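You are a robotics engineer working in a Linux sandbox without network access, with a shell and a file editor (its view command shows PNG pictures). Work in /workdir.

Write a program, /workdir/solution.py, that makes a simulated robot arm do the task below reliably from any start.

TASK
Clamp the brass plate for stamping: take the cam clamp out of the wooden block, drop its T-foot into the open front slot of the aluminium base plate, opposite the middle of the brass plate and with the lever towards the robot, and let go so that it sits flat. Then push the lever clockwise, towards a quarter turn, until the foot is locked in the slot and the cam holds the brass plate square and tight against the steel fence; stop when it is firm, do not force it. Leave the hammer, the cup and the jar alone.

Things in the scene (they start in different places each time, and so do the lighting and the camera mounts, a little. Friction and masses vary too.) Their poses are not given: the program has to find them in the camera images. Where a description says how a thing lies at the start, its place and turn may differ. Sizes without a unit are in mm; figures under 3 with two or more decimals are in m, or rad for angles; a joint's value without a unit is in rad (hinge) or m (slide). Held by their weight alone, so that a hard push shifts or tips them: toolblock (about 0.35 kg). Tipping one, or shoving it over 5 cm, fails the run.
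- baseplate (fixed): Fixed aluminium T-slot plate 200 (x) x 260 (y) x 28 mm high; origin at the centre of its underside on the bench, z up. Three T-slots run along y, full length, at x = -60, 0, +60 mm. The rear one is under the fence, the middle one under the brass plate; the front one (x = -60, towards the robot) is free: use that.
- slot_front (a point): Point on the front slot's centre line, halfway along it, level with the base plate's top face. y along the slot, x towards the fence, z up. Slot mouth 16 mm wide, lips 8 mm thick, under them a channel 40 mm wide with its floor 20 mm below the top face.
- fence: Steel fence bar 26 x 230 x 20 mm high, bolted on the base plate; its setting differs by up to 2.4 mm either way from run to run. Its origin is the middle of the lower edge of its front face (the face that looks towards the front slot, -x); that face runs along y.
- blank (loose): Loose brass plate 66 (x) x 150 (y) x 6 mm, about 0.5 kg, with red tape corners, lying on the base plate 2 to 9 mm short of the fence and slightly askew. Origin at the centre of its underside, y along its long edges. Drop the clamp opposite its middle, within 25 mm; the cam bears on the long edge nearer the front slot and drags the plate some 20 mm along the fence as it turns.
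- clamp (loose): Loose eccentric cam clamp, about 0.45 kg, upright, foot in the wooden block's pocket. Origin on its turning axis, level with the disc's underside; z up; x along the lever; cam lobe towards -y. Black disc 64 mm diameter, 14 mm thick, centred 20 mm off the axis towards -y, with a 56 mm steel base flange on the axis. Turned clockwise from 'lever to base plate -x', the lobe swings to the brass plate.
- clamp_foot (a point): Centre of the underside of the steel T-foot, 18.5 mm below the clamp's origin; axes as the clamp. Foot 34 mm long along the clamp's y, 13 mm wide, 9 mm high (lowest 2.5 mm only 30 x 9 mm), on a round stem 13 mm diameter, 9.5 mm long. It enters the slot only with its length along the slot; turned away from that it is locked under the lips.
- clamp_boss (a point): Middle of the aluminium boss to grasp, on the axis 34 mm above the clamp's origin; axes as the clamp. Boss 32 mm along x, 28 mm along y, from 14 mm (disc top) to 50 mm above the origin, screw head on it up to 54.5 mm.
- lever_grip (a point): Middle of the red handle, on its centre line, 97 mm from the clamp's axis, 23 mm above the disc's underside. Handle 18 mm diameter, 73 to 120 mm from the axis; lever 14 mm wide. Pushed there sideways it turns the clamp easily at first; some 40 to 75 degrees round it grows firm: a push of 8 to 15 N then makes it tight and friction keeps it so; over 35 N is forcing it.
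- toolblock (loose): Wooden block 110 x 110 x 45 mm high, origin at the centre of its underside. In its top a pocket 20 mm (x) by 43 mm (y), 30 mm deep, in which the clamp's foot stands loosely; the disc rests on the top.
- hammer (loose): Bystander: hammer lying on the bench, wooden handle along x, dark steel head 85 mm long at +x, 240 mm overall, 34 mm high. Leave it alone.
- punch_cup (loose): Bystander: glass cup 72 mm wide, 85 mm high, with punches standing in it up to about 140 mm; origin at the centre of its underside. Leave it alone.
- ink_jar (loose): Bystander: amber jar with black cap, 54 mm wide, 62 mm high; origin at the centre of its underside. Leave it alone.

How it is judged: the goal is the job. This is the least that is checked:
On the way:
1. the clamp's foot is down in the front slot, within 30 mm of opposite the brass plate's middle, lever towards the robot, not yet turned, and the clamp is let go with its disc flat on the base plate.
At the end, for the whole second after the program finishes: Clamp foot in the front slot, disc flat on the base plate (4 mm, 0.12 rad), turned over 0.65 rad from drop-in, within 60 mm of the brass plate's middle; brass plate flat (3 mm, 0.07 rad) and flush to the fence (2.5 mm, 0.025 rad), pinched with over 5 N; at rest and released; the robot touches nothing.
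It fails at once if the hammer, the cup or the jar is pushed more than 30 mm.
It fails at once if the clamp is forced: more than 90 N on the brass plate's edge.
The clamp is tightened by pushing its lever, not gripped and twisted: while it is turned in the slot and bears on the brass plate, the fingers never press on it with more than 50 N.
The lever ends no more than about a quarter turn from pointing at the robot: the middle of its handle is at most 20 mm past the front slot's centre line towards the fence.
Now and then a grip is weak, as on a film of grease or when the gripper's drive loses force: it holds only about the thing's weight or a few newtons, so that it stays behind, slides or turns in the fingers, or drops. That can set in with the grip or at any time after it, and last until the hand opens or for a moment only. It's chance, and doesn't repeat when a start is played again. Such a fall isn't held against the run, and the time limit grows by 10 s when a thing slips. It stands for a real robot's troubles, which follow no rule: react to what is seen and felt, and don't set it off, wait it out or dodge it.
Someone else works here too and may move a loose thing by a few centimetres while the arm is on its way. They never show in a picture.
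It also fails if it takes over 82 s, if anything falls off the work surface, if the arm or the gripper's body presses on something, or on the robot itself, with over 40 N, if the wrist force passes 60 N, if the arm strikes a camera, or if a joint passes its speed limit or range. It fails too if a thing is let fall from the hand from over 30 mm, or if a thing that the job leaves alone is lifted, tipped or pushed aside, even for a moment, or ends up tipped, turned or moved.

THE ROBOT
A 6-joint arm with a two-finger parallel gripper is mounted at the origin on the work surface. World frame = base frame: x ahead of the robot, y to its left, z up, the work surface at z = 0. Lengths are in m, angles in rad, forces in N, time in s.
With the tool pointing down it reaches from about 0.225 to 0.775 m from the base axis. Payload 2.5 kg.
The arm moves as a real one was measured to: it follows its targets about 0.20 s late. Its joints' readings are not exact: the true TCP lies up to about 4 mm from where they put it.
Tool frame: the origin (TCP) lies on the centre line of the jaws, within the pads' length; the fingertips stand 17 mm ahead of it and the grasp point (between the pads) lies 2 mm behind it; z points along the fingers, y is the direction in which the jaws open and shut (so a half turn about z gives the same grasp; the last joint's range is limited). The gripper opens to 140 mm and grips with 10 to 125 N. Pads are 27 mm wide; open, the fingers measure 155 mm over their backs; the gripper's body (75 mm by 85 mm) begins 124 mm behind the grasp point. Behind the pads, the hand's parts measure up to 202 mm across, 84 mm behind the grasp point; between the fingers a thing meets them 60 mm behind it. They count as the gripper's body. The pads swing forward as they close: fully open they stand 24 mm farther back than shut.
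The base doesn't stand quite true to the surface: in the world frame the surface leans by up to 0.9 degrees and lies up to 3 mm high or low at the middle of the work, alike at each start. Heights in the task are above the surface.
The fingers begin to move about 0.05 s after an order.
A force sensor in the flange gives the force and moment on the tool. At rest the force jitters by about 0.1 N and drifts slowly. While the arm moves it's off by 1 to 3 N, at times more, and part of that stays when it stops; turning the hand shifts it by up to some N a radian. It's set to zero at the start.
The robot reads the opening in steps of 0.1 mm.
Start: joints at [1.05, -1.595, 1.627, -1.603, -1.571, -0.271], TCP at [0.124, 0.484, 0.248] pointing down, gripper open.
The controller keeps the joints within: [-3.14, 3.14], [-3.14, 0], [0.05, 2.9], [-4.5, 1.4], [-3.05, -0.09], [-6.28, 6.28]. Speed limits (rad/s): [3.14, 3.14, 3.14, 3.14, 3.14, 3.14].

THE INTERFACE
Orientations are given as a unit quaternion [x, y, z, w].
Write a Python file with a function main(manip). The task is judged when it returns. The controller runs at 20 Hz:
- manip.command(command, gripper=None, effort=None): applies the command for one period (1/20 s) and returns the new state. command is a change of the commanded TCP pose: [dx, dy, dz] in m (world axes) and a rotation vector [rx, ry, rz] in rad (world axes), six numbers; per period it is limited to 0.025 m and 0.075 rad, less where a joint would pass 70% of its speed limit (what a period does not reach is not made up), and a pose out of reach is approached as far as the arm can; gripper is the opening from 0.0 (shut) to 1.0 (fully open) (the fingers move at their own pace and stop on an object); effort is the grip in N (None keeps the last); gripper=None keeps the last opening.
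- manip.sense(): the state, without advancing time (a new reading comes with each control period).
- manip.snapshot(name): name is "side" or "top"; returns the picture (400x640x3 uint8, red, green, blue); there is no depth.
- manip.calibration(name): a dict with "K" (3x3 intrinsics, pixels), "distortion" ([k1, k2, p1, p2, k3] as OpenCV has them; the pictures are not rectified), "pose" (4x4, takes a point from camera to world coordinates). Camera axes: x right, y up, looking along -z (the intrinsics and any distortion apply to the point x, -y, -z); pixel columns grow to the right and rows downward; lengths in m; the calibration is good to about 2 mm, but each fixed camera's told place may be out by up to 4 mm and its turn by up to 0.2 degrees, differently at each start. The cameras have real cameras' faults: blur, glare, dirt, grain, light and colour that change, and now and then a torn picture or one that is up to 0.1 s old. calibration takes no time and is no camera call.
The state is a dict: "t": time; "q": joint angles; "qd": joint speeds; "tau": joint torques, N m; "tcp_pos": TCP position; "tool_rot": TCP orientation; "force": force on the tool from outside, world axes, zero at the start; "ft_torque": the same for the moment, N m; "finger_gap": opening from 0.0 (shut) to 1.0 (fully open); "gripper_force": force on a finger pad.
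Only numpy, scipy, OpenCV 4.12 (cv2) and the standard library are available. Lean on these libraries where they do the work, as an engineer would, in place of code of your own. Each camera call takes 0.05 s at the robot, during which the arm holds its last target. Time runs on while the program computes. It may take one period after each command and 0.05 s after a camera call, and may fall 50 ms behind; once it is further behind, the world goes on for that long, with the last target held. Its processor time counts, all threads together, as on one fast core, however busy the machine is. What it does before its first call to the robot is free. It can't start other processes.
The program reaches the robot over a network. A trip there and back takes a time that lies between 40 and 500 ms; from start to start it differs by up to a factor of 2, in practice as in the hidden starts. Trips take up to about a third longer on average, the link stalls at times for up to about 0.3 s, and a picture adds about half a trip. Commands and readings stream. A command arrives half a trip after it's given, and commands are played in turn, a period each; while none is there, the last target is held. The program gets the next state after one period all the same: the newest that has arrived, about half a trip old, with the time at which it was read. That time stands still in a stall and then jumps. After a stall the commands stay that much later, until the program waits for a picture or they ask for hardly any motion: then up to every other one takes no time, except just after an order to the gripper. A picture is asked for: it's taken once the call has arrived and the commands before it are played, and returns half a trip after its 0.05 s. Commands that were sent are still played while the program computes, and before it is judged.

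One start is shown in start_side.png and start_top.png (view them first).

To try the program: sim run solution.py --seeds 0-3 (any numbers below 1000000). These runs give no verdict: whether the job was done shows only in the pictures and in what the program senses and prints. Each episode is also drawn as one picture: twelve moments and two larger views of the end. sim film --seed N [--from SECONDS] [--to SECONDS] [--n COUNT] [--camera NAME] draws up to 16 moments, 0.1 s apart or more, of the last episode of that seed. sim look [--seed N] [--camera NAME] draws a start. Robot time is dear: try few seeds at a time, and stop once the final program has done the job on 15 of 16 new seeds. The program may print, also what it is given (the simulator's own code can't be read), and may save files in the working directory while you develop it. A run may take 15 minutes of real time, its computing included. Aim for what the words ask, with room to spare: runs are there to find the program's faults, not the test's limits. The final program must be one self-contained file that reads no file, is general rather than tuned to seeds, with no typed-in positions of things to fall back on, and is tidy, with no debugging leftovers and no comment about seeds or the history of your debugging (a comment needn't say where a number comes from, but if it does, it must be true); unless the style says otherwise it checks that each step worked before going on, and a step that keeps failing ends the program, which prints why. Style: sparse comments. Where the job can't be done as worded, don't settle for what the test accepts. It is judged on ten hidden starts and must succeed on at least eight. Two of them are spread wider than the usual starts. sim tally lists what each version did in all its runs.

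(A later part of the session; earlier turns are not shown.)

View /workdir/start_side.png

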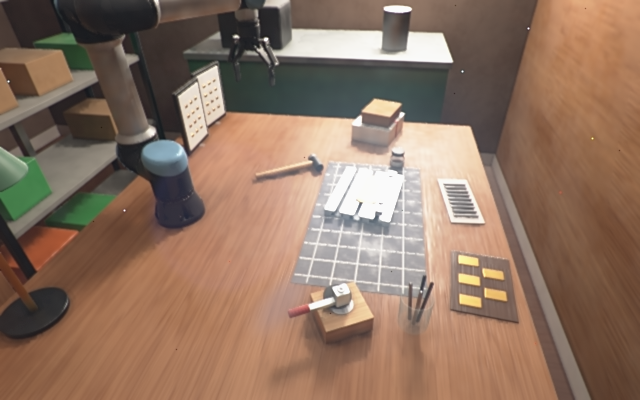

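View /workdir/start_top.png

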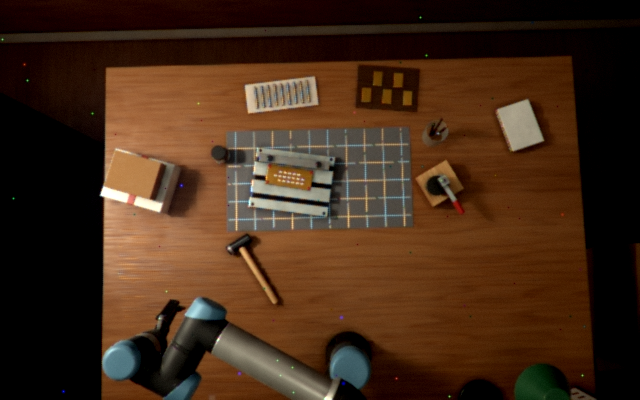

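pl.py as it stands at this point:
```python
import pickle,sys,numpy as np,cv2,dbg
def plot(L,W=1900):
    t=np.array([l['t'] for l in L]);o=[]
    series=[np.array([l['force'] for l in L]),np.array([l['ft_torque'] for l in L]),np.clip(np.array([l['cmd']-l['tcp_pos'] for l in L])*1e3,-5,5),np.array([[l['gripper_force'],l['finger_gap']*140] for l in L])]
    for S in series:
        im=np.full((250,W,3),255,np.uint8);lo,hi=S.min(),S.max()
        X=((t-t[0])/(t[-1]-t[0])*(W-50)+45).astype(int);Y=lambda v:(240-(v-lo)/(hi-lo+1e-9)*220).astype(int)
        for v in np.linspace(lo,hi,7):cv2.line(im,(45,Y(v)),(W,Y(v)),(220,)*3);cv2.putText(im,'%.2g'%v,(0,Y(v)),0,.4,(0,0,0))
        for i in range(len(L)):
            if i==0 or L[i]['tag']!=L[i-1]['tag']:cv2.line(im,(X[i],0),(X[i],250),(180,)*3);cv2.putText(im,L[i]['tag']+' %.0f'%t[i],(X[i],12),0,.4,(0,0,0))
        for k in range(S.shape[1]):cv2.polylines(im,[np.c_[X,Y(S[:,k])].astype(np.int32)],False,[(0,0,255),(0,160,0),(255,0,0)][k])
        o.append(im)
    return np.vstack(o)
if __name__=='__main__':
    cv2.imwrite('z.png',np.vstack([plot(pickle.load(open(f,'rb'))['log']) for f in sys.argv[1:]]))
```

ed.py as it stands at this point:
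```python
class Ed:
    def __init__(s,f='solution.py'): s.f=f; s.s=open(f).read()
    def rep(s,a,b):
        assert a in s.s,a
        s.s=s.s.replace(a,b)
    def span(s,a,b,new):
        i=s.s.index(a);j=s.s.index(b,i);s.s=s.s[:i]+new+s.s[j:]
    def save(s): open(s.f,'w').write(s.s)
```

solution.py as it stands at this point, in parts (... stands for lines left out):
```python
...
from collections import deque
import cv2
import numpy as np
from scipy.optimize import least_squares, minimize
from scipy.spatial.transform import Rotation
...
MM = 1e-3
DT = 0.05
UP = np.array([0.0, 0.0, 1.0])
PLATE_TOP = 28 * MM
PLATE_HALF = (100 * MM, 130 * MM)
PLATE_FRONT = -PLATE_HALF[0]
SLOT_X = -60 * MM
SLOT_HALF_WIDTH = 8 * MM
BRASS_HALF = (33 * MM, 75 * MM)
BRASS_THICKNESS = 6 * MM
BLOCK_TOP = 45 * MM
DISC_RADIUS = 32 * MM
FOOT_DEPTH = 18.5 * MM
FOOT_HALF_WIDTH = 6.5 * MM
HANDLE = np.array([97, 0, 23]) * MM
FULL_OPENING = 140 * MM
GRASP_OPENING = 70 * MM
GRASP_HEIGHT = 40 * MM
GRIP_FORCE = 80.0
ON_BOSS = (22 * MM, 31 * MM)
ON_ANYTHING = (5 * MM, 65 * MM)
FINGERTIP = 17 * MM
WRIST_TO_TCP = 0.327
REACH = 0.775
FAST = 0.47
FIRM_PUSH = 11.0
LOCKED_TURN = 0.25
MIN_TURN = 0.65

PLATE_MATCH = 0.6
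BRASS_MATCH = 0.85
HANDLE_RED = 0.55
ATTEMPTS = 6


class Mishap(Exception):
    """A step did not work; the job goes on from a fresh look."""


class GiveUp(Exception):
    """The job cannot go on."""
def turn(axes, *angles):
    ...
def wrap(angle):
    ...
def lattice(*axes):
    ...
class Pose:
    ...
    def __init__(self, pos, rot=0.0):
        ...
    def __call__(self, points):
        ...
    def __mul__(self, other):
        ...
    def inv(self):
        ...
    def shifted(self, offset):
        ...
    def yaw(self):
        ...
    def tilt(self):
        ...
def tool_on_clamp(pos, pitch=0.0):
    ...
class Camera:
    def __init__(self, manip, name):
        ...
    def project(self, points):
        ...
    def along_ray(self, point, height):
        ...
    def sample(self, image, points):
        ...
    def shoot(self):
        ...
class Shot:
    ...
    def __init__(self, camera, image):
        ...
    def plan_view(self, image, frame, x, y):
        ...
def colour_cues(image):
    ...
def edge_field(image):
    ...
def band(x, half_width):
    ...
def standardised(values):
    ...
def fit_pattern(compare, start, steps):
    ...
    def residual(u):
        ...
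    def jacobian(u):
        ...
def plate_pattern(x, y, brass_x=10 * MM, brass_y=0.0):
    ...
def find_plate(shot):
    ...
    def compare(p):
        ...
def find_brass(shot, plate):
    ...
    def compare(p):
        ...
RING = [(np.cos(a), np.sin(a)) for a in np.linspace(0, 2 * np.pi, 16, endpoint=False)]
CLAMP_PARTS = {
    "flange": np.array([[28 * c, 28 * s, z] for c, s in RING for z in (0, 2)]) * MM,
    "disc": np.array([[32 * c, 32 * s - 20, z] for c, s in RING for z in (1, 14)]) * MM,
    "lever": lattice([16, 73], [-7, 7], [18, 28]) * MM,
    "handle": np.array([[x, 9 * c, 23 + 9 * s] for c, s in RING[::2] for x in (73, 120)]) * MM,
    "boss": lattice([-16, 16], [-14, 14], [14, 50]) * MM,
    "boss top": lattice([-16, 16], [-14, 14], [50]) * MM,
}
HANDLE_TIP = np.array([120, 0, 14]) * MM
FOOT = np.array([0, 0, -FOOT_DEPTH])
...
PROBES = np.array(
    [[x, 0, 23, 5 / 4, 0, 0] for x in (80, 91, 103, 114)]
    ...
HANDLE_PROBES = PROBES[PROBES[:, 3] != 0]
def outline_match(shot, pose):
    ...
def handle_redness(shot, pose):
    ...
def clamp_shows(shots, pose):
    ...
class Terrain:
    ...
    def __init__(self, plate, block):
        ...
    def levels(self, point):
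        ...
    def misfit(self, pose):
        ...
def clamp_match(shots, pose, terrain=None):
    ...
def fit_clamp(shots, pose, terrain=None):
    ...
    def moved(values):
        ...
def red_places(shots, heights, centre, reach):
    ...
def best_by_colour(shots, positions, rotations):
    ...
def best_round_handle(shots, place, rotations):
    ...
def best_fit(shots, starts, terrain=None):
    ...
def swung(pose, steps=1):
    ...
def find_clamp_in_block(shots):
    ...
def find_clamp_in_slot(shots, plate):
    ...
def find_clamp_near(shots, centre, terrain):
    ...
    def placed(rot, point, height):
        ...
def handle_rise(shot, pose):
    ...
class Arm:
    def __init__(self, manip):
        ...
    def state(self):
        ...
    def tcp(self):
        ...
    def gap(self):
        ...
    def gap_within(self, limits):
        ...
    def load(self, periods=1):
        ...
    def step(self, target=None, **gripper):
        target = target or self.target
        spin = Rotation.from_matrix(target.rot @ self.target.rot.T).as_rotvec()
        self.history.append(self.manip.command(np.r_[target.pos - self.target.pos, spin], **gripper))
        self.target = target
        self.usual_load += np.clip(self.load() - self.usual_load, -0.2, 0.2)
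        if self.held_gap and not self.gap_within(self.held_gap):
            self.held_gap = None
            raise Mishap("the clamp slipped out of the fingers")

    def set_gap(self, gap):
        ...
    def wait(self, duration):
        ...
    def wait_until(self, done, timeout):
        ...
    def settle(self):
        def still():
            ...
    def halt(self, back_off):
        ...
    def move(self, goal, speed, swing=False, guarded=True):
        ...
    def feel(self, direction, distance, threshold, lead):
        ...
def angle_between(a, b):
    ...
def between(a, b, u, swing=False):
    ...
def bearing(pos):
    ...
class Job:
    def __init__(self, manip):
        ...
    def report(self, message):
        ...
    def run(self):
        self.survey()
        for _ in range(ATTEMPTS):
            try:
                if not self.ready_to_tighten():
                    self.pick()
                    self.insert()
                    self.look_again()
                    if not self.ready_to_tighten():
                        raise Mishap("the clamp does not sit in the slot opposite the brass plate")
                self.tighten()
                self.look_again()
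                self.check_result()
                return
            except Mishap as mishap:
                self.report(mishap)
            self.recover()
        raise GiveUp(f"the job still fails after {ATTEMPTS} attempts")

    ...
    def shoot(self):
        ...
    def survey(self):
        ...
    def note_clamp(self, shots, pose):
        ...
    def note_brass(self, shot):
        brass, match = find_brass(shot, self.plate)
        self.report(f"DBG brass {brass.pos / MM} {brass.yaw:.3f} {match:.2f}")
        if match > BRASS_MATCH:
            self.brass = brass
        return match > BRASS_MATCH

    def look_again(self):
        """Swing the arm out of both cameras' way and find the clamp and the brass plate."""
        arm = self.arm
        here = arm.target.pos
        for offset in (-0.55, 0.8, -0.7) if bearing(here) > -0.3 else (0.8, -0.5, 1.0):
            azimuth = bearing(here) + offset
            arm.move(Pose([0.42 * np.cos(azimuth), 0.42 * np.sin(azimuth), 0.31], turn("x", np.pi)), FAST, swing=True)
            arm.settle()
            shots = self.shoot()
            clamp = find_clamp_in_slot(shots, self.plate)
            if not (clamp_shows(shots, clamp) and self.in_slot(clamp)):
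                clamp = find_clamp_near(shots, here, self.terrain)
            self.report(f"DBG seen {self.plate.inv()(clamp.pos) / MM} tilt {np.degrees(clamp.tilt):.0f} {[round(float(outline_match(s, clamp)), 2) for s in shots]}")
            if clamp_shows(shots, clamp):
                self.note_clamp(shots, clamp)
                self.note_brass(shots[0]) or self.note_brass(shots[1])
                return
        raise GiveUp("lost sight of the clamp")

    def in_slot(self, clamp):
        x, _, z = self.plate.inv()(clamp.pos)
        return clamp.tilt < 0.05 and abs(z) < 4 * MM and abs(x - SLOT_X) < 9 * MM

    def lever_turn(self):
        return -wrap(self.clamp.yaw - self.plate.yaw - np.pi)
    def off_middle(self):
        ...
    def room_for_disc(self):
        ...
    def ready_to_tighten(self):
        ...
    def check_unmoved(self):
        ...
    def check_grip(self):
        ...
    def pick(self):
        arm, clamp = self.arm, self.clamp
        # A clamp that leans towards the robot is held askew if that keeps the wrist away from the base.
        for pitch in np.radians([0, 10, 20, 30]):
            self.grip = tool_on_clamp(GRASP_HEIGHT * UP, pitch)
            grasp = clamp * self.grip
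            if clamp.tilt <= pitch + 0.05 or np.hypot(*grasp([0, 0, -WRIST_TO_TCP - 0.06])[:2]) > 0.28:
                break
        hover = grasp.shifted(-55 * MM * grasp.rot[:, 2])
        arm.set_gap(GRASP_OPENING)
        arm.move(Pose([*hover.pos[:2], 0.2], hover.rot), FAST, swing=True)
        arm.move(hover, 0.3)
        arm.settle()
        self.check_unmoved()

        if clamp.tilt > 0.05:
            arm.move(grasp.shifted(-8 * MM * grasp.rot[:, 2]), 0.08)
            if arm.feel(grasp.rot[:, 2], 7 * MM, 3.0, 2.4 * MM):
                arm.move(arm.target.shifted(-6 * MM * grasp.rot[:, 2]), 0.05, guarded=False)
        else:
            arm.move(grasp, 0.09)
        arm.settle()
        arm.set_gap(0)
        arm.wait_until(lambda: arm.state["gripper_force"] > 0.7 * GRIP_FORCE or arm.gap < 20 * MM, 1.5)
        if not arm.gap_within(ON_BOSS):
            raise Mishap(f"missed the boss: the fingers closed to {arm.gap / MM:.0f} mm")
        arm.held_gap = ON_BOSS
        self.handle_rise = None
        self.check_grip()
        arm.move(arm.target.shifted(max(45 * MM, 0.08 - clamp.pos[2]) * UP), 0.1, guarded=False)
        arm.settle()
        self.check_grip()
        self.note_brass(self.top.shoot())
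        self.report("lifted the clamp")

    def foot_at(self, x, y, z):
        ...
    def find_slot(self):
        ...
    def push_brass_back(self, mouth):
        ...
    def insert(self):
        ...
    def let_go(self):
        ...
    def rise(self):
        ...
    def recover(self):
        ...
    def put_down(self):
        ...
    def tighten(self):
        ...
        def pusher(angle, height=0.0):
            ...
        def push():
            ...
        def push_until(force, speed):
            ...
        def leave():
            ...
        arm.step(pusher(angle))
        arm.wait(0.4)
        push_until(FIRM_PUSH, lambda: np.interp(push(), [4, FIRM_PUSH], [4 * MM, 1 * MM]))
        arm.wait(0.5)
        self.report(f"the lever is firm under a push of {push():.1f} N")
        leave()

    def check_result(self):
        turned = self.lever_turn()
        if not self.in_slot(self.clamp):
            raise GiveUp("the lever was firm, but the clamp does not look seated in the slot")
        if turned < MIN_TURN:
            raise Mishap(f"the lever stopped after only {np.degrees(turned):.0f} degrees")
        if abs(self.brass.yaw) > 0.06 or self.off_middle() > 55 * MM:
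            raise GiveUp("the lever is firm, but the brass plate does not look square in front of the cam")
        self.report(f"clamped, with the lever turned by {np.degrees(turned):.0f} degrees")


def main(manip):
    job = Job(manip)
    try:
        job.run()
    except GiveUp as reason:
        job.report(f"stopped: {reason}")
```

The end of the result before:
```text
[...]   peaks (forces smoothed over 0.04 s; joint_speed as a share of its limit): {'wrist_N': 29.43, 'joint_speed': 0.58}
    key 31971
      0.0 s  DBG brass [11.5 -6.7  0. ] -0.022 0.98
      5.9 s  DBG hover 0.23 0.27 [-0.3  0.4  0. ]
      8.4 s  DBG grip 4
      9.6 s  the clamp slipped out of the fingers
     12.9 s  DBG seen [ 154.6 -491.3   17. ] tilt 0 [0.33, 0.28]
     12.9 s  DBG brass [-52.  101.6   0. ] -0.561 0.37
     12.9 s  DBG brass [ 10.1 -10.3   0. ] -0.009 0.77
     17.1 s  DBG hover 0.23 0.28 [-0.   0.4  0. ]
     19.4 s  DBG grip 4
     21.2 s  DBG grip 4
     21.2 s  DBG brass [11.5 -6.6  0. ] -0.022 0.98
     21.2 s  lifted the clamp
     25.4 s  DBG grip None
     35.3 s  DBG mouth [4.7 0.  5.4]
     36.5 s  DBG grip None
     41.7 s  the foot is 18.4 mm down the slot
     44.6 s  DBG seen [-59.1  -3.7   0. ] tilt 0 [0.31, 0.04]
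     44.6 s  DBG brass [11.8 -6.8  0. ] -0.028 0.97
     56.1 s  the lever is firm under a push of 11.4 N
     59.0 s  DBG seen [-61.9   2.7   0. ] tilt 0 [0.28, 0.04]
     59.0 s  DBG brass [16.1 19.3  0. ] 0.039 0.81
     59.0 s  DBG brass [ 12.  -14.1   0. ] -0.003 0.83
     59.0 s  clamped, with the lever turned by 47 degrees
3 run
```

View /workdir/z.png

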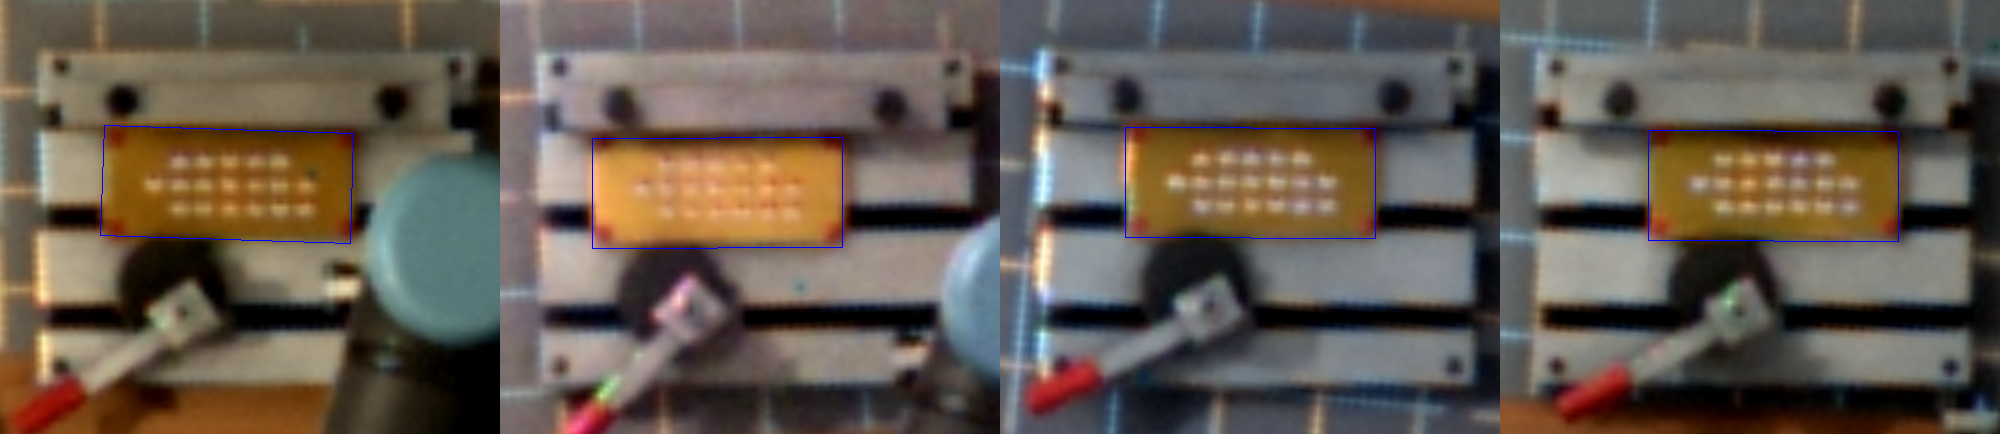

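```bash
cd /workdir; python3 - <<'E'
import pickle,numpy as np,glob
np.set_printoptions(precision=2,suppress=True,linewidth=200)
L=pickle.load(open('data/r_29488.pkl','rb'))['log']
for l in [l for l in L if 22.3<l['t']<27.3][::2]: print(round(l['t'],2),l['tcp_pos']*1e3,l['force'],l['ft_torque'])
L=pickle.load(open('data/r_31971.pkl','rb'))['log']
for l in [l for l in L if 8<l['t']<10.3][::2]: print(round(l['t'],2),l['tcp_pos']*1e3,l['force'],round(l['gripper_force'],1),round(l['finger_gap']*140,1))
E
python3 pl.py data/r_31752.pkl data/r_31971.pkl
```

View /workdir/z.png

```text
22.36 [485.86 101.11  92.3 ] [-4.66 -2.29 -4.04] [-0.1   0.12 -0.03]
22.68 [485.99 101.1   92.31] [-4.83 -2.21 -4.16] [-0.09  0.14 -0.03]
22.78 [485.99 101.11  92.3 ] [-4.89 -2.13 -4.05] [-0.11  0.13 -0.03]
22.85 [486.   101.1   92.23] [-4.78 -2.12 -4.15] [-0.11  0.13 -0.02]
22.98 [486.   101.1   91.72] [-4.96 -2.23 -4.32] [-0.09  0.12 -0.03]
23.07 [485.99 101.1   91.27] [-4.63 -2.04 -4.19] [-0.09  0.13 -0.03]
23.18 [486.   101.1   90.78] [-4.32 -2.08 -4.12] [-0.1   0.13 -0.03]
23.27 [486.   101.1   90.19] [-4.44 -2.08 -3.95] [-0.09  0.11 -0.02]
23.38 [485.99 101.1   89.48] [-4.4  -1.4  -3.79] [-0.08  0.11 -0.01]
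23.48 [485.99 101.1   88.92] [-4.28 -1.47 -3.69] [-0.09  0.1  -0.02]
23.58 [485.99 101.1   88.31] [-4.59 -1.73 -3.57] [-0.08  0.12 -0.01]
23.66 [485.99 101.1   87.85] [-4.5  -2.04 -4.2 ] [-0.09  0.13 -0.02]
23.77 [486.   101.1   87.17] [-4.4  -1.92 -4.15] [-0.1   0.11 -0.03]
23.88 [485.99 101.09  86.5 ] [-4.36 -2.16 -4.09] [-0.1   0.11 -0.03]
23.89 [485.99 101.1   86.45] [-4.22 -1.81 -4.07] [-0.09  0.1  -0.02]
24.07 [485.99 101.1   85.4 ] [-4.78 -2.01 -3.91] [-0.09  0.14 -0.02]
24.18 [485.99 101.1   84.91] [-4.6  -1.76 -3.64] [-0.09  0.13 -0.04]
24.28 [485.99 101.1   84.39] [-4.53 -1.84 -3.6 ] [-0.09  0.11 -0.03]
24.38 [486.   101.1   83.86] [-4.42 -2.04 -3.53] [-0.1   0.11 -0.03]
24.48 [485.98 101.1   83.16] [-4.19 -2.08 -3.81] [-0.09  0.11 -0.03]
24.58 [485.98 101.1   82.57] [-4.41 -2.1  -3.8 ] [-0.09  0.12 -0.03]
24.68 [485.99 101.1   81.98] [-4.4  -2.08 -3.64] [-0.09  0.11 -0.02]
24.75 [485.99 101.1   81.56] [-4.32 -2.14 -3.66] [-0.08  0.11 -0.02]
24.88 [485.99 101.1   80.76] [-4.54 -2.05 -3.62] [-0.09  0.1  -0.04]
24.98 [485.99 101.1   80.21] [-4.43 -1.91 -3.55] [-0.1   0.12 -0.02]
25.08 [485.99 101.1   79.62] [-4.41 -1.61 -3.37] [-0.09  0.11 -0.03]
25.18 [485.99 101.1   79.  ] [-4.28 -1.87 -3.3 ] [-0.1   0.12 -0.01]
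25.28 [485.99 101.1   78.4 ] [-4.17 -1.88 -3.32] [-0.08  0.12 -0.02]
25.38 [485.98 101.1   77.85] [-4.48 -1.78 -3.41] [-0.1   0.12 -0.03]
25.48 [485.99 101.1   77.2 ] [-4.23 -1.98 -3.15] [-0.09  0.12 -0.02]
25.57 [485.99 101.1   76.63] [-4.01 -1.88 -3.47] [-0.09  0.1  -0.03]
25.68 [485.99 101.1   76.04] [-4.57 -2.33 -3.66] [-0.08  0.1  -0.03]
25.76 [485.98 101.1   75.54] [-4.4  -2.08 -4.02] [-0.11  0.1  -0.02]
25.88 [485.99 101.1   74.81] [-4.31 -2.52 -3.68] [-0.12  0.1  -0.01]
25.98 [485.98 101.1   74.25] [-4.1  -2.54 -3.71] [-0.11  0.11 -0.03]
26.08 [485.98 101.1   73.64] [-4.42 -2.43 -3.6 ] [-0.12  0.11 -0.04]
26.18 [485.99 101.1   73.09] [-4.67 -2.5  -3.92] [-0.11  0.11 -0.02]
26.27 [485.98 101.1   72.47] [-4.7  -2.34 -3.92] [-0.11  0.12 -0.03]
26.38 [485.98 101.1   71.81] [-5.84 -2.2  -1.28] [-0.09  0.44 -0.01]
26.48 [486.02 101.03  71.58] [-11.39  -3.48   9.03] [-0.34  2.19  0.01]
26.57 [486.11 100.99  71.21] [-9.99 -3.07  7.71] [-0.36  1.79 -0.02]
26.68 [486.07 101.03  70.98] [-5.96 -2.68 -0.76] [-0.28  0.52 -0.03]
26.77 [486.02 101.09  71.17] [-4.65 -2.03 -3.74] [-0.08  0.14 -0.04]
26.88 [485.98 101.1   71.46] [-5.15 -2.1  -0.91] [-0.04  0.27 -0.03]
26.98 [486.28 101.09  71.9 ] [-4.56 -2.12  0.32] [-0.06  0.18 -0.03]
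27.08 [486.28 101.09  71.98] [-4.44 -1.85  0.37] [-0.07  0.16 -0.03]
27.18 [486.27 101.09  71.99] [-4.34 -1.84  0.33] [-0.06  0.16 -0.03]
27.26 [486.2  101.09  72.19] [-4.5  -2.18 -0.3 ] [-0.05  0.17 -0.  ]
8.05 [ 551.6  -359.91   85.04] [ 1.4  -4.98  0.39] 0.0 70.0
8.14 [ 551.6  -359.9    85.02] [ 1.27 -4.8   0.39] 0.0 70.0
8.22 [ 551.6  -359.9    85.02] [ 1.26 -4.95  0.2 ] 0.0 62.1
8.31 [ 551.6 -359.9   85. ] [ 1.25 -4.91  0.26] 0.0 39.3
8.45 [ 551.85 -360.32   85.59] [ 2.23 -6.55  4.89] 78.7 24.6
8.82 [ 551.84 -360.36   85.57] [ 2.2  -7.    4.29] 78.7 24.6
8.88 [ 551.84 -360.36   85.56] [ 2.27 -6.92  4.32] 78.7 24.6
8.88 [ 551.84 -360.36   85.56] [ 2.27 -6.92  4.32] 78.7 24.6
9.12 [ 551.67 -360.15   86.05] [ 2.16 -6.18 -1.83] 78.2 24.6
9.25 [ 551.49 -359.93   86.56] [ 1.87 -5.47 -3.18] 78.2 24.6
9.34 [ 551.4  -359.84   88.42] [ 2.21 -5.48 -3.76] 78.2 24.4
9.45 [ 551.44 -359.83   93.86] [ 2.02 -6.16 -2.75] 78.3 23.8
9.53 [ 551.51 -359.87   99.95] [ 2.47 -5.35 -3.56] 78.4 23.1
9.64 [ 551.64 -360.02  109.09] [ 1.85 -6.32  3.27] 78.3 21.2
9.73 [ 551.71 -359.97  116.77] [ 1.7  -4.76  0.31] 0.0 0.1
9.83 [ 551.71 -360.01  123.28] [ 1.47 -4.74  0.06] 0.0 0.0
9.94 [ 551.69 -359.99  127.44] [ 1.74 -4.29 -0.01] 0.0 0.0
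10.04 [ 551.65 -359.95  129.03] [ 1.62 -4.74 -0.33] 0.0 0.0
10.15 [ 551.62 -359.92  129.67] [ 1.85 -4.54 -0.45] 0.0 0.0
10.23 [ 551.63 -359.94  129.87] [ 1.82 -4.78 -0.29] 0.0 0.0
```

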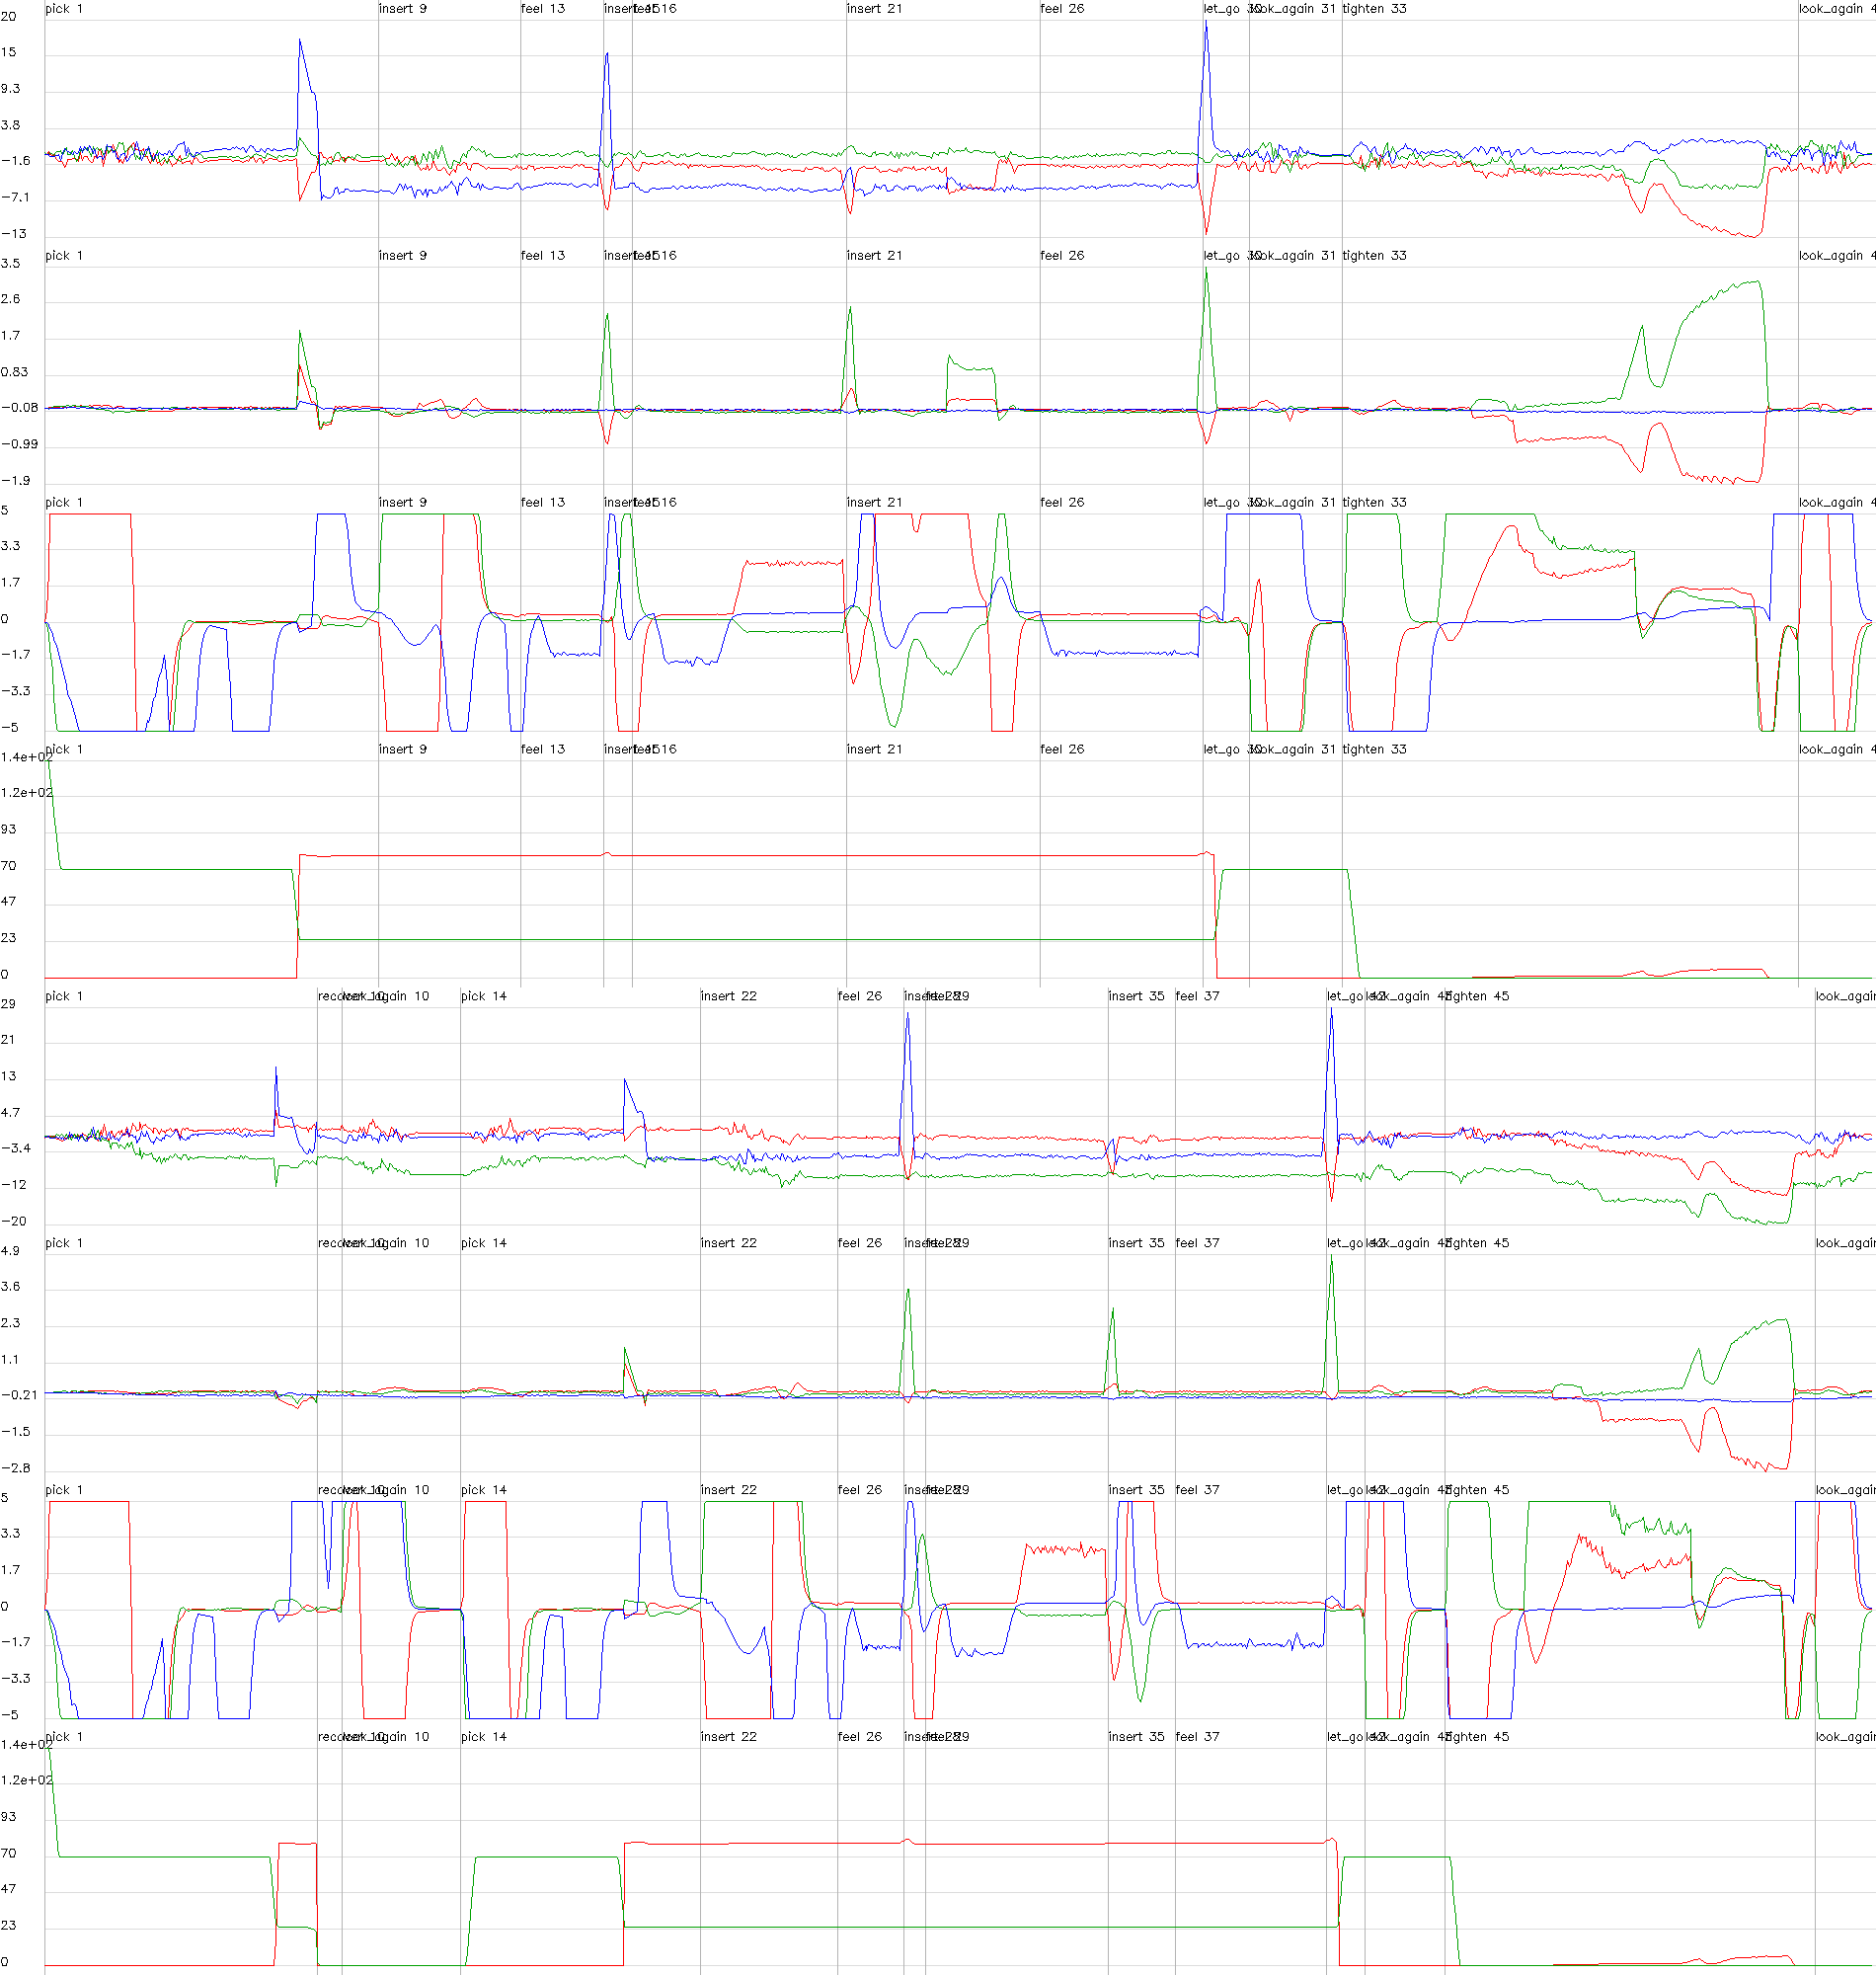

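```bash
cd /workdir; python3 - <<'E'
from ed import Ed
e=Ed()
e.span("    def look_again","    def in_slot",'''    def look_again(self):
        """Swing the arm out of both cameras' way and find the clamp; returns whether the brass plate showed too."""
        arm = self.arm
        here = arm.target.pos
        for offset in (-0.7, 0.9, -0.9) if bearing(here) > -0.25 else (0.8, -0.5, 1.1):
            azimuth = bearing(here) + offset
            arm.move(Pose([0.4 * np.cos(azimuth), 0.4 * np.sin(azimuth), 0.3], turn("x", np.pi)), FAST, swing=True)
            arm.settle()
            shots = self.shoot()
            clamp = find_clamp_in_slot(shots, self.plate)
            if not (clamp_shows(shots, clamp) and self.in_slot(clamp)):
                clamp = find_clamp_near(shots, here, self.terrain)
            self.report(f"DBG seen {self.plate.inv()(clamp.pos) / MM} tilt {np.degrees(clamp.tilt):.0f} {[round(float(outline_match(s, clamp)), 2) for s in shots]}")
            if clamp_shows(shots, clamp):
                self.note_clamp(shots, clamp)
                return any(self.note_brass(shot) for shot in shots)
        raise GiveUp("lost sight of the clamp")

''')
e.rep('''                self.look_again()
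                self.check_result()''','''                self.check_result()''')
e.span("    def check_result","def main",'''    def check_result(self):
        if self.arm.state["t"] > TIME_LIMIT - 7:
            self.report("no time is left for a last look")
            return
        brass_shows = self.look_again()
        turned = self.lever_turn()
        if not self.in_slot(self.clamp):
            raise GiveUp("the lever was firm, but the clamp does not look seated in the slot")
        if turned < MIN_TURN:
            raise Mishap(f"the lever stopped after only {np.degrees(turned):.0f} degrees")
        if not brass_shows:
            self.report("the brass plate could not be made out in the last look")
        elif abs(self.brass.yaw) > 0.06 or self.off_middle() > 55 * MM:
            raise GiveUp("the lever is firm, but the brass plate does not look square in front of the cam")
        self.report(f"clamped, with the lever turned by {np.degrees(turned):.0f} degrees")


''')
e.rep("ATTEMPTS = 6\n","ATTEMPTS = 6\nTIME_LIMIT = 82.0\n")
e.rep('''        self.check_grip()
        self.note_brass(self.top''','''        # The fingers close a little further as soon as the boss slides towards their tips.
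        arm.held_gap = (arm.gap - 0.8 * MM, ON_BOSS[1])
        self.check_grip()
        self.note_brass(self.top''')
e.rep('"the clamp slipped out of the fingers"','"the clamp is slipping from the fingers"')
e.save()
E
cat > inj.py <<'E'
def INJECT(s,n,k):
    M=s.mem; mode=MODES[s.key]if s.key in MODES else s.key%5
    if 'feel' in n and 'find_slot' in n and not M.get('infeel'): M['nf']=M.get('nf',0)+1
    M['infeel']='feel' in n
    if 'find_slot' in n: M['fs']=M.get('fs',0)+1
    if M.get('nf')==3 or M.get('nf')==1: M['c%d'%M['nf']]=M.get('c%d'%M['nf'],0)+1
    hit={0:M.get('fs')==14,1:M.get('c1')==15,2:M.get('c3')==25,3:M.get('fs')==20,4:M.get('fs')==6}[mode]
    if hit and 't0' not in M: M['t0']=len(s.log); print('inject',mode,round(s.log[-1]['t'],1))
    if 't0' in M:
        d=len(s.log)-M['t0']
        if d==0: return dict(gripper=(28.3 if mode==3 else 33)/140)
        if d==(1 if mode==3 else 5): return dict(gripper=0.)
    return k
MODES={30766:0,29291:1,32313:2,29949:3,31707:4}
ATTEMPTS=4
E
cat solution.py wrap.py inj.py > devi.py; for s in 24-26 30-30 20-20; do sim run devi.py --seeds $s | grep -v -E "printed|DBG brass"; done
```

```text
seed 24: ran (66.08 s, 1.79 s of it while the program computed)
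  peaks (forces smoothed over 0.04 s; joint_speed as a share of its limit): {'wrist_N': 23.13, 'joint_speed': 0.64}
    key 30766
      5.8 s  DBG hover 0.28 0.33 [-0.2 -0.3  0. ]
      8.2 s  DBG grip 3
      9.8 s  DBG grip 4
      9.8 s  lifted the clamp
    inject 0 11.0
     11.2 s  the clamp is slipping from the fingers
     14.1 s  DBG seen [ -19.3 -414.    -7.3] tilt 15 [0.33, 0.21]
     18.4 s  DBG hover 0.20 0.21 [ 0.5 -0.3 -0. ]
     22.7 s  DBG grip 3
     24.6 s  DBG grip 4
     24.6 s  lifted the clamp
     28.1 s  DBG grip 6
     37.6 s  DBG mouth [ 3.  -0.   5.1]
     38.9 s  DBG grip 4
     43.6 s  the foot is 18.4 mm down the slot
     46.9 s  DBG seen [-58.9  18.5   0. ] tilt 0 [0.3, 0.04]
     61.0 s  the lever is firm under a push of 11.7 N
     64.0 s  DBG seen [-62.2  34.2   0. ] tilt 0 [0.28, 0.07]
     64.0 s  clamped, with the lever turned by 57 degrees
seed 25: ran (63.93 s, 1.93 s of it while the program computed)
  peaks (forces smoothed over 0.04 s; joint_speed as a share of its limit): {'wrist_N': 19.84, 'joint_speed': 0.58}
    key 29291
      5.3 s  DBG hover 0.24 0.26 [0.  0.4 0. ]
      7.8 s  DBG grip 5
      9.7 s  DBG grip 6
      9.7 s  lifted the clamp
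     12.8 s  DBG grip 7
    inject 1 14.2
     14.5 s  the clamp is slipping from the fingers
     17.3 s  DBG seen [-101.8   26.9   22.1] tilt 30 [0.26, 0.2]
     21.2 s  DBG hover 0.20 0.20 [0.5 0.1 0. ]
     25.3 s  DBG grip 6
     26.9 s  DBG grip 5
     26.9 s  lifted the clamp
     28.8 s  DBG grip 5
     38.8 s  DBG mouth [2.1 0.  3.7]
     40.1 s  DBG grip 4
     44.7 s  the foot is 17.6 mm down the slot
     47.9 s  DBG seen [-59.2  26.4   0. ] tilt 0 [0.27, 0.15]
     58.9 s  the lever is firm under a push of 11.3 N
     61.8 s  DBG seen [-62.1  31.6   0. ] tilt 0 [0.27, 0.14]
     61.8 s  clamped, with the lever turned by 44 degrees
seed 26: ran (50.19 s, 1.28 s of it while the program computed)
  peaks (forces smoothed over 0.04 s; joint_speed as a share of its limit): {'wrist_N': 18.74, 'joint_speed': 0.64}
    key 32313
      5.6 s  DBG hover 0.22 0.22 [-0.3  0.1  0. ]
      7.8 s  DBG grip 0.0
      9.3 s  DBG grip 0.0
      9.3 s  lifted the clamp
     11.9 s  DBG grip 0.0
     21.2 s  DBG mouth [ 2.  -0.   2.8]
     22.4 s  DBG grip 1
     27.2 s  the foot is 18.3 mm down the slot
     30.4 s  DBG seen [-58.   6.   0.] tilt 0 [0.26, 0.06]
     45.2 s  the lever is firm under a push of 10.4 N
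     48.2 s  DBG seen [-62.1  24.8   0. ] tilt 0 [0.3, 0.03]
     48.2 s  clamped, with the lever turned by 63 degrees
seed 24 drawn, picture: /workdir/pics/film_42_24.png
seed 25 drawn, picture: /workdir/pics/film_42_25.png
seed 26 drawn, picture: /workdir/pics/film_42_26.png
3 run
seed 30: ran (47.69 s, 0.68 s of it while the program computed)
  peaks (forces smoothed over 0.04 s; joint_speed as a share of its limit): {'wrist_N': 20.79, 'joint_speed': 0.64}
    key 29949
      5.9 s  DBG hover 0.26 0.29 [ 0.1 -0.2  0. ]
      8.0 s  DBG grip 2
      9.5 s  DBG grip 4
      9.5 s  lifted the clamp
    inject 3 10.9
     12.6 s  DBG grip 0.0
     20.9 s  DBG mouth [1.2 0.  6.2]
     22.1 s  DBG grip 0.0
     26.1 s  the foot is 17.8 mm down the slot
     29.1 s  DBG seen [-60.2  -7.6   0. ] tilt 0 [0.25, 0.19]
     42.8 s  the lever is firm under a push of 11.4 N
     45.8 s  DBG seen [-62.   8.   0.] tilt 0 [0.25, 0.15]
     45.8 s  clamped, with the lever turned by 60 degrees
seed 30 drawn, picture: /workdir/pics/film_43_30.png
1 run
seed 20: ran (65.26 s, 1.77 s of it while the program computed)
  peaks (forces smoothed over 0.04 s; joint_speed as a share of its limit): {'wrist_N': 13.61, 'joint_speed': 0.6}
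    key 31707
      5.4 s  DBG hover 0.26 0.28 [0.1 0.3 0. ]
      7.9 s  DBG grip -1
      9.5 s  DBG grip 0.0
      9.5 s  lifted the clamp
    inject 4 10.3
     10.6 s  the clamp is slipping from the fingers
     13.6 s  DBG seen [-147.3 -209.3   31.5] tilt 37 [0.21, 0.15]
     17.9 s  DBG hover 0.15 0.15 [0.5 0.1 0. ]
     21.9 s  DBG grip -1
     23.6 s  DBG grip -6
     23.6 s  lifted the clamp
     26.6 s  DBG grip -3
     37.8 s  DBG mouth [7.2 0.  2.3]
     39.2 s  DBG grip -3
     44.0 s  the foot is 18.1 mm down the slot
     47.4 s  DBG seen [-60.2 -23.1   0. ] tilt 0 [0.26, 0.16]
     60.1 s  the lever is firm under a push of 11.7 N
     63.2 s  DBG seen [-61.2  -9.9   0. ] tilt 0 [0.29, 0.11]
     63.2 s  clamped, with the lever turned by 52 degrees
seed 20 drawn, picture: /workdir/pics/film_44_20.png
1 run
```

```bash
cd /workdir; cat > inj.py <<'E'
MODES={32313:'edge',29949:'turn',31707:'lip',31659:'moved',31752:'brass'}
def INJECT(s,n,k):
    M=s.mem; mode=MODES[s.key]
    if 'find_slot' in n: M['fs']=M.get('fs',0)+1
    if 'find_slot' in n and 'feel' in n: M['ff']=M.get('ff',0)+1
    if 'insert' in n and 'find_slot' not in n: M['in']=M.get('in',0)+1
    hit={'edge':M.get('ff')==125,'turn':M.get('ff')==5,'lip':M.get('in')==6}.get(mode)
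    if hit and 't0' not in M: M['t0']=len(s.log); print('inject',mode,round(s.log[-1]['t'],1))
    if 't0' in M:
        d=len(s.log)-M['t0']
        if d==0: return dict(gripper=(28.6 if mode=='turn' else 33)/140)
        if d==(1 if mode=='turn' else 5): return dict(gripper=0.)
    return k
ATTEMPTS=4
_sv=Job.survey
def _survey(j):
    _sv(j); mode=MODES[j.arm.manip.key]
    if mode=='moved': j.clamp=j.clamp.shifted(np.array([.02,.008,0]))
    if mode=='brass': j.room_for_disc=lambda:0.004
Job.survey=_survey
E
cat solution.py wrap.py inj.py > devi.py; for s in 26-26 30-30 20-21 28-28; do sim run devi.py --seeds $s | grep -v -E "printed|DBG brass" & done; wait
```

```text
seed 30: ran (47.84 s, 0.88 s of it while the program computed)
  peaks (forces smoothed over 0.04 s; joint_speed as a share of its limit): {'wrist_N': 17.23, 'joint_speed': 0.64}
    key 29949
      5.9 s  DBG hover 0.26 0.29 [-0.  -0.1  0. ]
      8.1 s  DBG grip 1
      9.6 s  DBG grip 4
      9.6 s  lifted the clamp
     12.7 s  DBG grip 2
    inject turn 13.6
     20.8 s  DBG mouth [ 1.3 -0.   8.6]
     22.1 s  DBG grip -2
     26.2 s  the foot is 18.0 mm down the slot
     29.1 s  DBG seen [-59.9  -8.    0. ] tilt 0 [0.25, 0.19]
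     42.9 s  the lever is firm under a push of 11.3 N
     46.0 s  DBG seen [-62.    8.5   0. ] tilt 0 [0.25, 0.15]
     46.0 s  clamped, with the lever turned by 60 degrees
seed 30 drawn, picture: /workdir/pics/film_45_30.png
1 run
seed 28: ran (52.76 s, 0.83 s of it while the program computed)
  peaks (forces smoothed over 0.04 s; joint_speed as a share of its limit): {'wrist_N': 19.59, 'joint_speed': 0.65}
    key 31752
      4.8 s  DBG hover 0.24 0.26 [ 0.  -0.3  0. ]
      7.0 s  DBG grip 2
      8.5 s  DBG grip 2
      8.5 s  lifted the clamp
     11.8 s  DBG grip 0.0
     21.0 s  DBG mouth [ 7.9 -0.   4.1]
     22.2 s  DBG grip 2
     25.3 s  the foot is 12.5 mm down the slot
     25.9 s  the brass plate is in the disc's way: pushing it back
     29.1 s  DBG grip 2
     33.6 s  the foot is 18.4 mm down the slot
     36.7 s  DBG seen [-58.3  13.7   0. ] tilt 0 [0.27, 0.09]
     47.8 s  the lever is firm under a push of 11.5 N
     50.9 s  DBG seen [-60.8  26.2   0. ] tilt 0 [0.27, 0.08]
     50.9 s  clamped, with the lever turned by 44 degrees
seed 28 drawn, picture: /workdir/pics/film_47_28.png
1 run
seed 20: ran (76.07 s, 1.86 s of it while the program computed)
  peaks (forces smoothed over 0.04 s; joint_speed as a share of its limit): {'wrist_N': 19.67, 'joint_speed': 0.6}
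    key 31707
      5.5 s  DBG hover 0.26 0.28 [0.2 0.1 0. ]
      8.1 s  DBG grip -1
      9.8 s  DBG grip 0.0
      9.8 s  lifted the clamp
     12.3 s  DBG grip -1
     22.6 s  DBG mouth [ 2.5 -0.   1.9]
    inject lip 22.8
     23.1 s  the clamp is slipping from the fingers
     26.3 s  DBG seen [-124.8  -21.9   -8.9] tilt 16 [0.32, 0.17]
     29.9 s  DBG hover 0.15 0.17 [-0.3 -0.3  0. ]
     34.3 s  DBG grip 1
     36.4 s  DBG grip 1
     36.4 s  lifted the clamp
     38.1 s  DBG grip 1
     48.6 s  DBG mouth [-0.9 -0.  -2.5]
     49.9 s  DBG grip 0.0
     54.8 s  the foot is 18.0 mm down the slot
     58.1 s  DBG seen [-60.3 -23.3   0. ] tilt 0 [0.26, 0.16]
     70.8 s  the lever is firm under a push of 11.7 N
     73.8 s  DBG seen [-61.7 -10.1   0. ] tilt 0 [0.28, 0.11]
     73.8 s  clamped, with the lever turned by 52 degrees
seed 21: ran (57.12 s, 1.84 s of it while the program computed)
  peaks (forces smoothed over 0.04 s; joint_speed as a share of its limit): {'wrist_N': 17.68, 'joint_speed': 0.62}
    key 31659
      5.9 s  DBG hover 0.11 0.34 [-8.6  0.2  0. ]
      5.9 s  the clamp does not seem to be where it was
      9.6 s  DBG seen [ -89.1 -460.7   17. ] tilt 0 [0.33, 0.34]
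     13.8 s  DBG hover 0.28 0.34 [-0.1 -0.1 -0. ]
     15.9 s  DBG grip 5
     17.5 s  DBG grip 5
     17.5 s  lifted the clamp
     20.8 s  DBG grip 5
     29.9 s  DBG mouth [3.7 0.  3.5]
     31.1 s  DBG grip 6
     35.6 s  the foot is 18.4 mm down the slot
     38.8 s  DBG seen [-58.6   0.3   0. ] tilt 0 [0.27, 0.1]
     51.9 s  the lever is firm under a push of 11.3 N
     55.1 s  DBG seen [-60.5  19.3   0. ] tilt 0 [0.27, 0.09]
     55.1 s  clamped, with the lever turned by 56 degrees
seed 20 drawn, picture: /workdir/pics/film_49_20.png
seed 21 drawn, picture: /workdir/pics/film_49_21.png
2 run
seed 26: ran (74.71 s, 1.77 s of it while the program computed)
  peaks (forces smoothed over 0.04 s; joint_speed as a share of its limit): {'wrist_N': 18.79, 'joint_speed': 0.64}
    key 32313
      5.2 s  DBG hover 0.22 0.22 [-0.4 -0.1  0. ]
      7.5 s  DBG grip 0.0
      9.2 s  DBG grip 0.0
      9.2 s  lifted the clamp
     11.9 s  DBG grip -1
    inject edge 19.6
     19.8 s  the clamp is slipping from the fingers
     24.2 s  DBG seen [-116.7    9.1   -6.1] tilt 17 [0.31, 0.12]
     28.0 s  DBG hover 0.10 0.12 [-0.4  0.6  0.1]
     32.2 s  DBG grip 2
     33.9 s  DBG grip 3
     33.9 s  lifted the clamp
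     35.5 s  DBG grip 2
     45.0 s  DBG mouth [ 0.4  0.  -0.4]
     46.2 s  DBG grip 1
     50.8 s  the foot is 16.9 mm down the slot
     54.3 s  DBG seen [-59.4   8.5   0. ] tilt 0 [0.25, 0.08]
     69.4 s  the lever is firm under a push of 11.0 N
     72.5 s  DBG seen [-61.9  26.3   0. ] tilt 0 [0.3, 0.03]
     72.5 s  clamped, with the lever turned by 63 degrees
seed 26 drawn, picture: /workdir/pics/film_46_26.png
1 run
```

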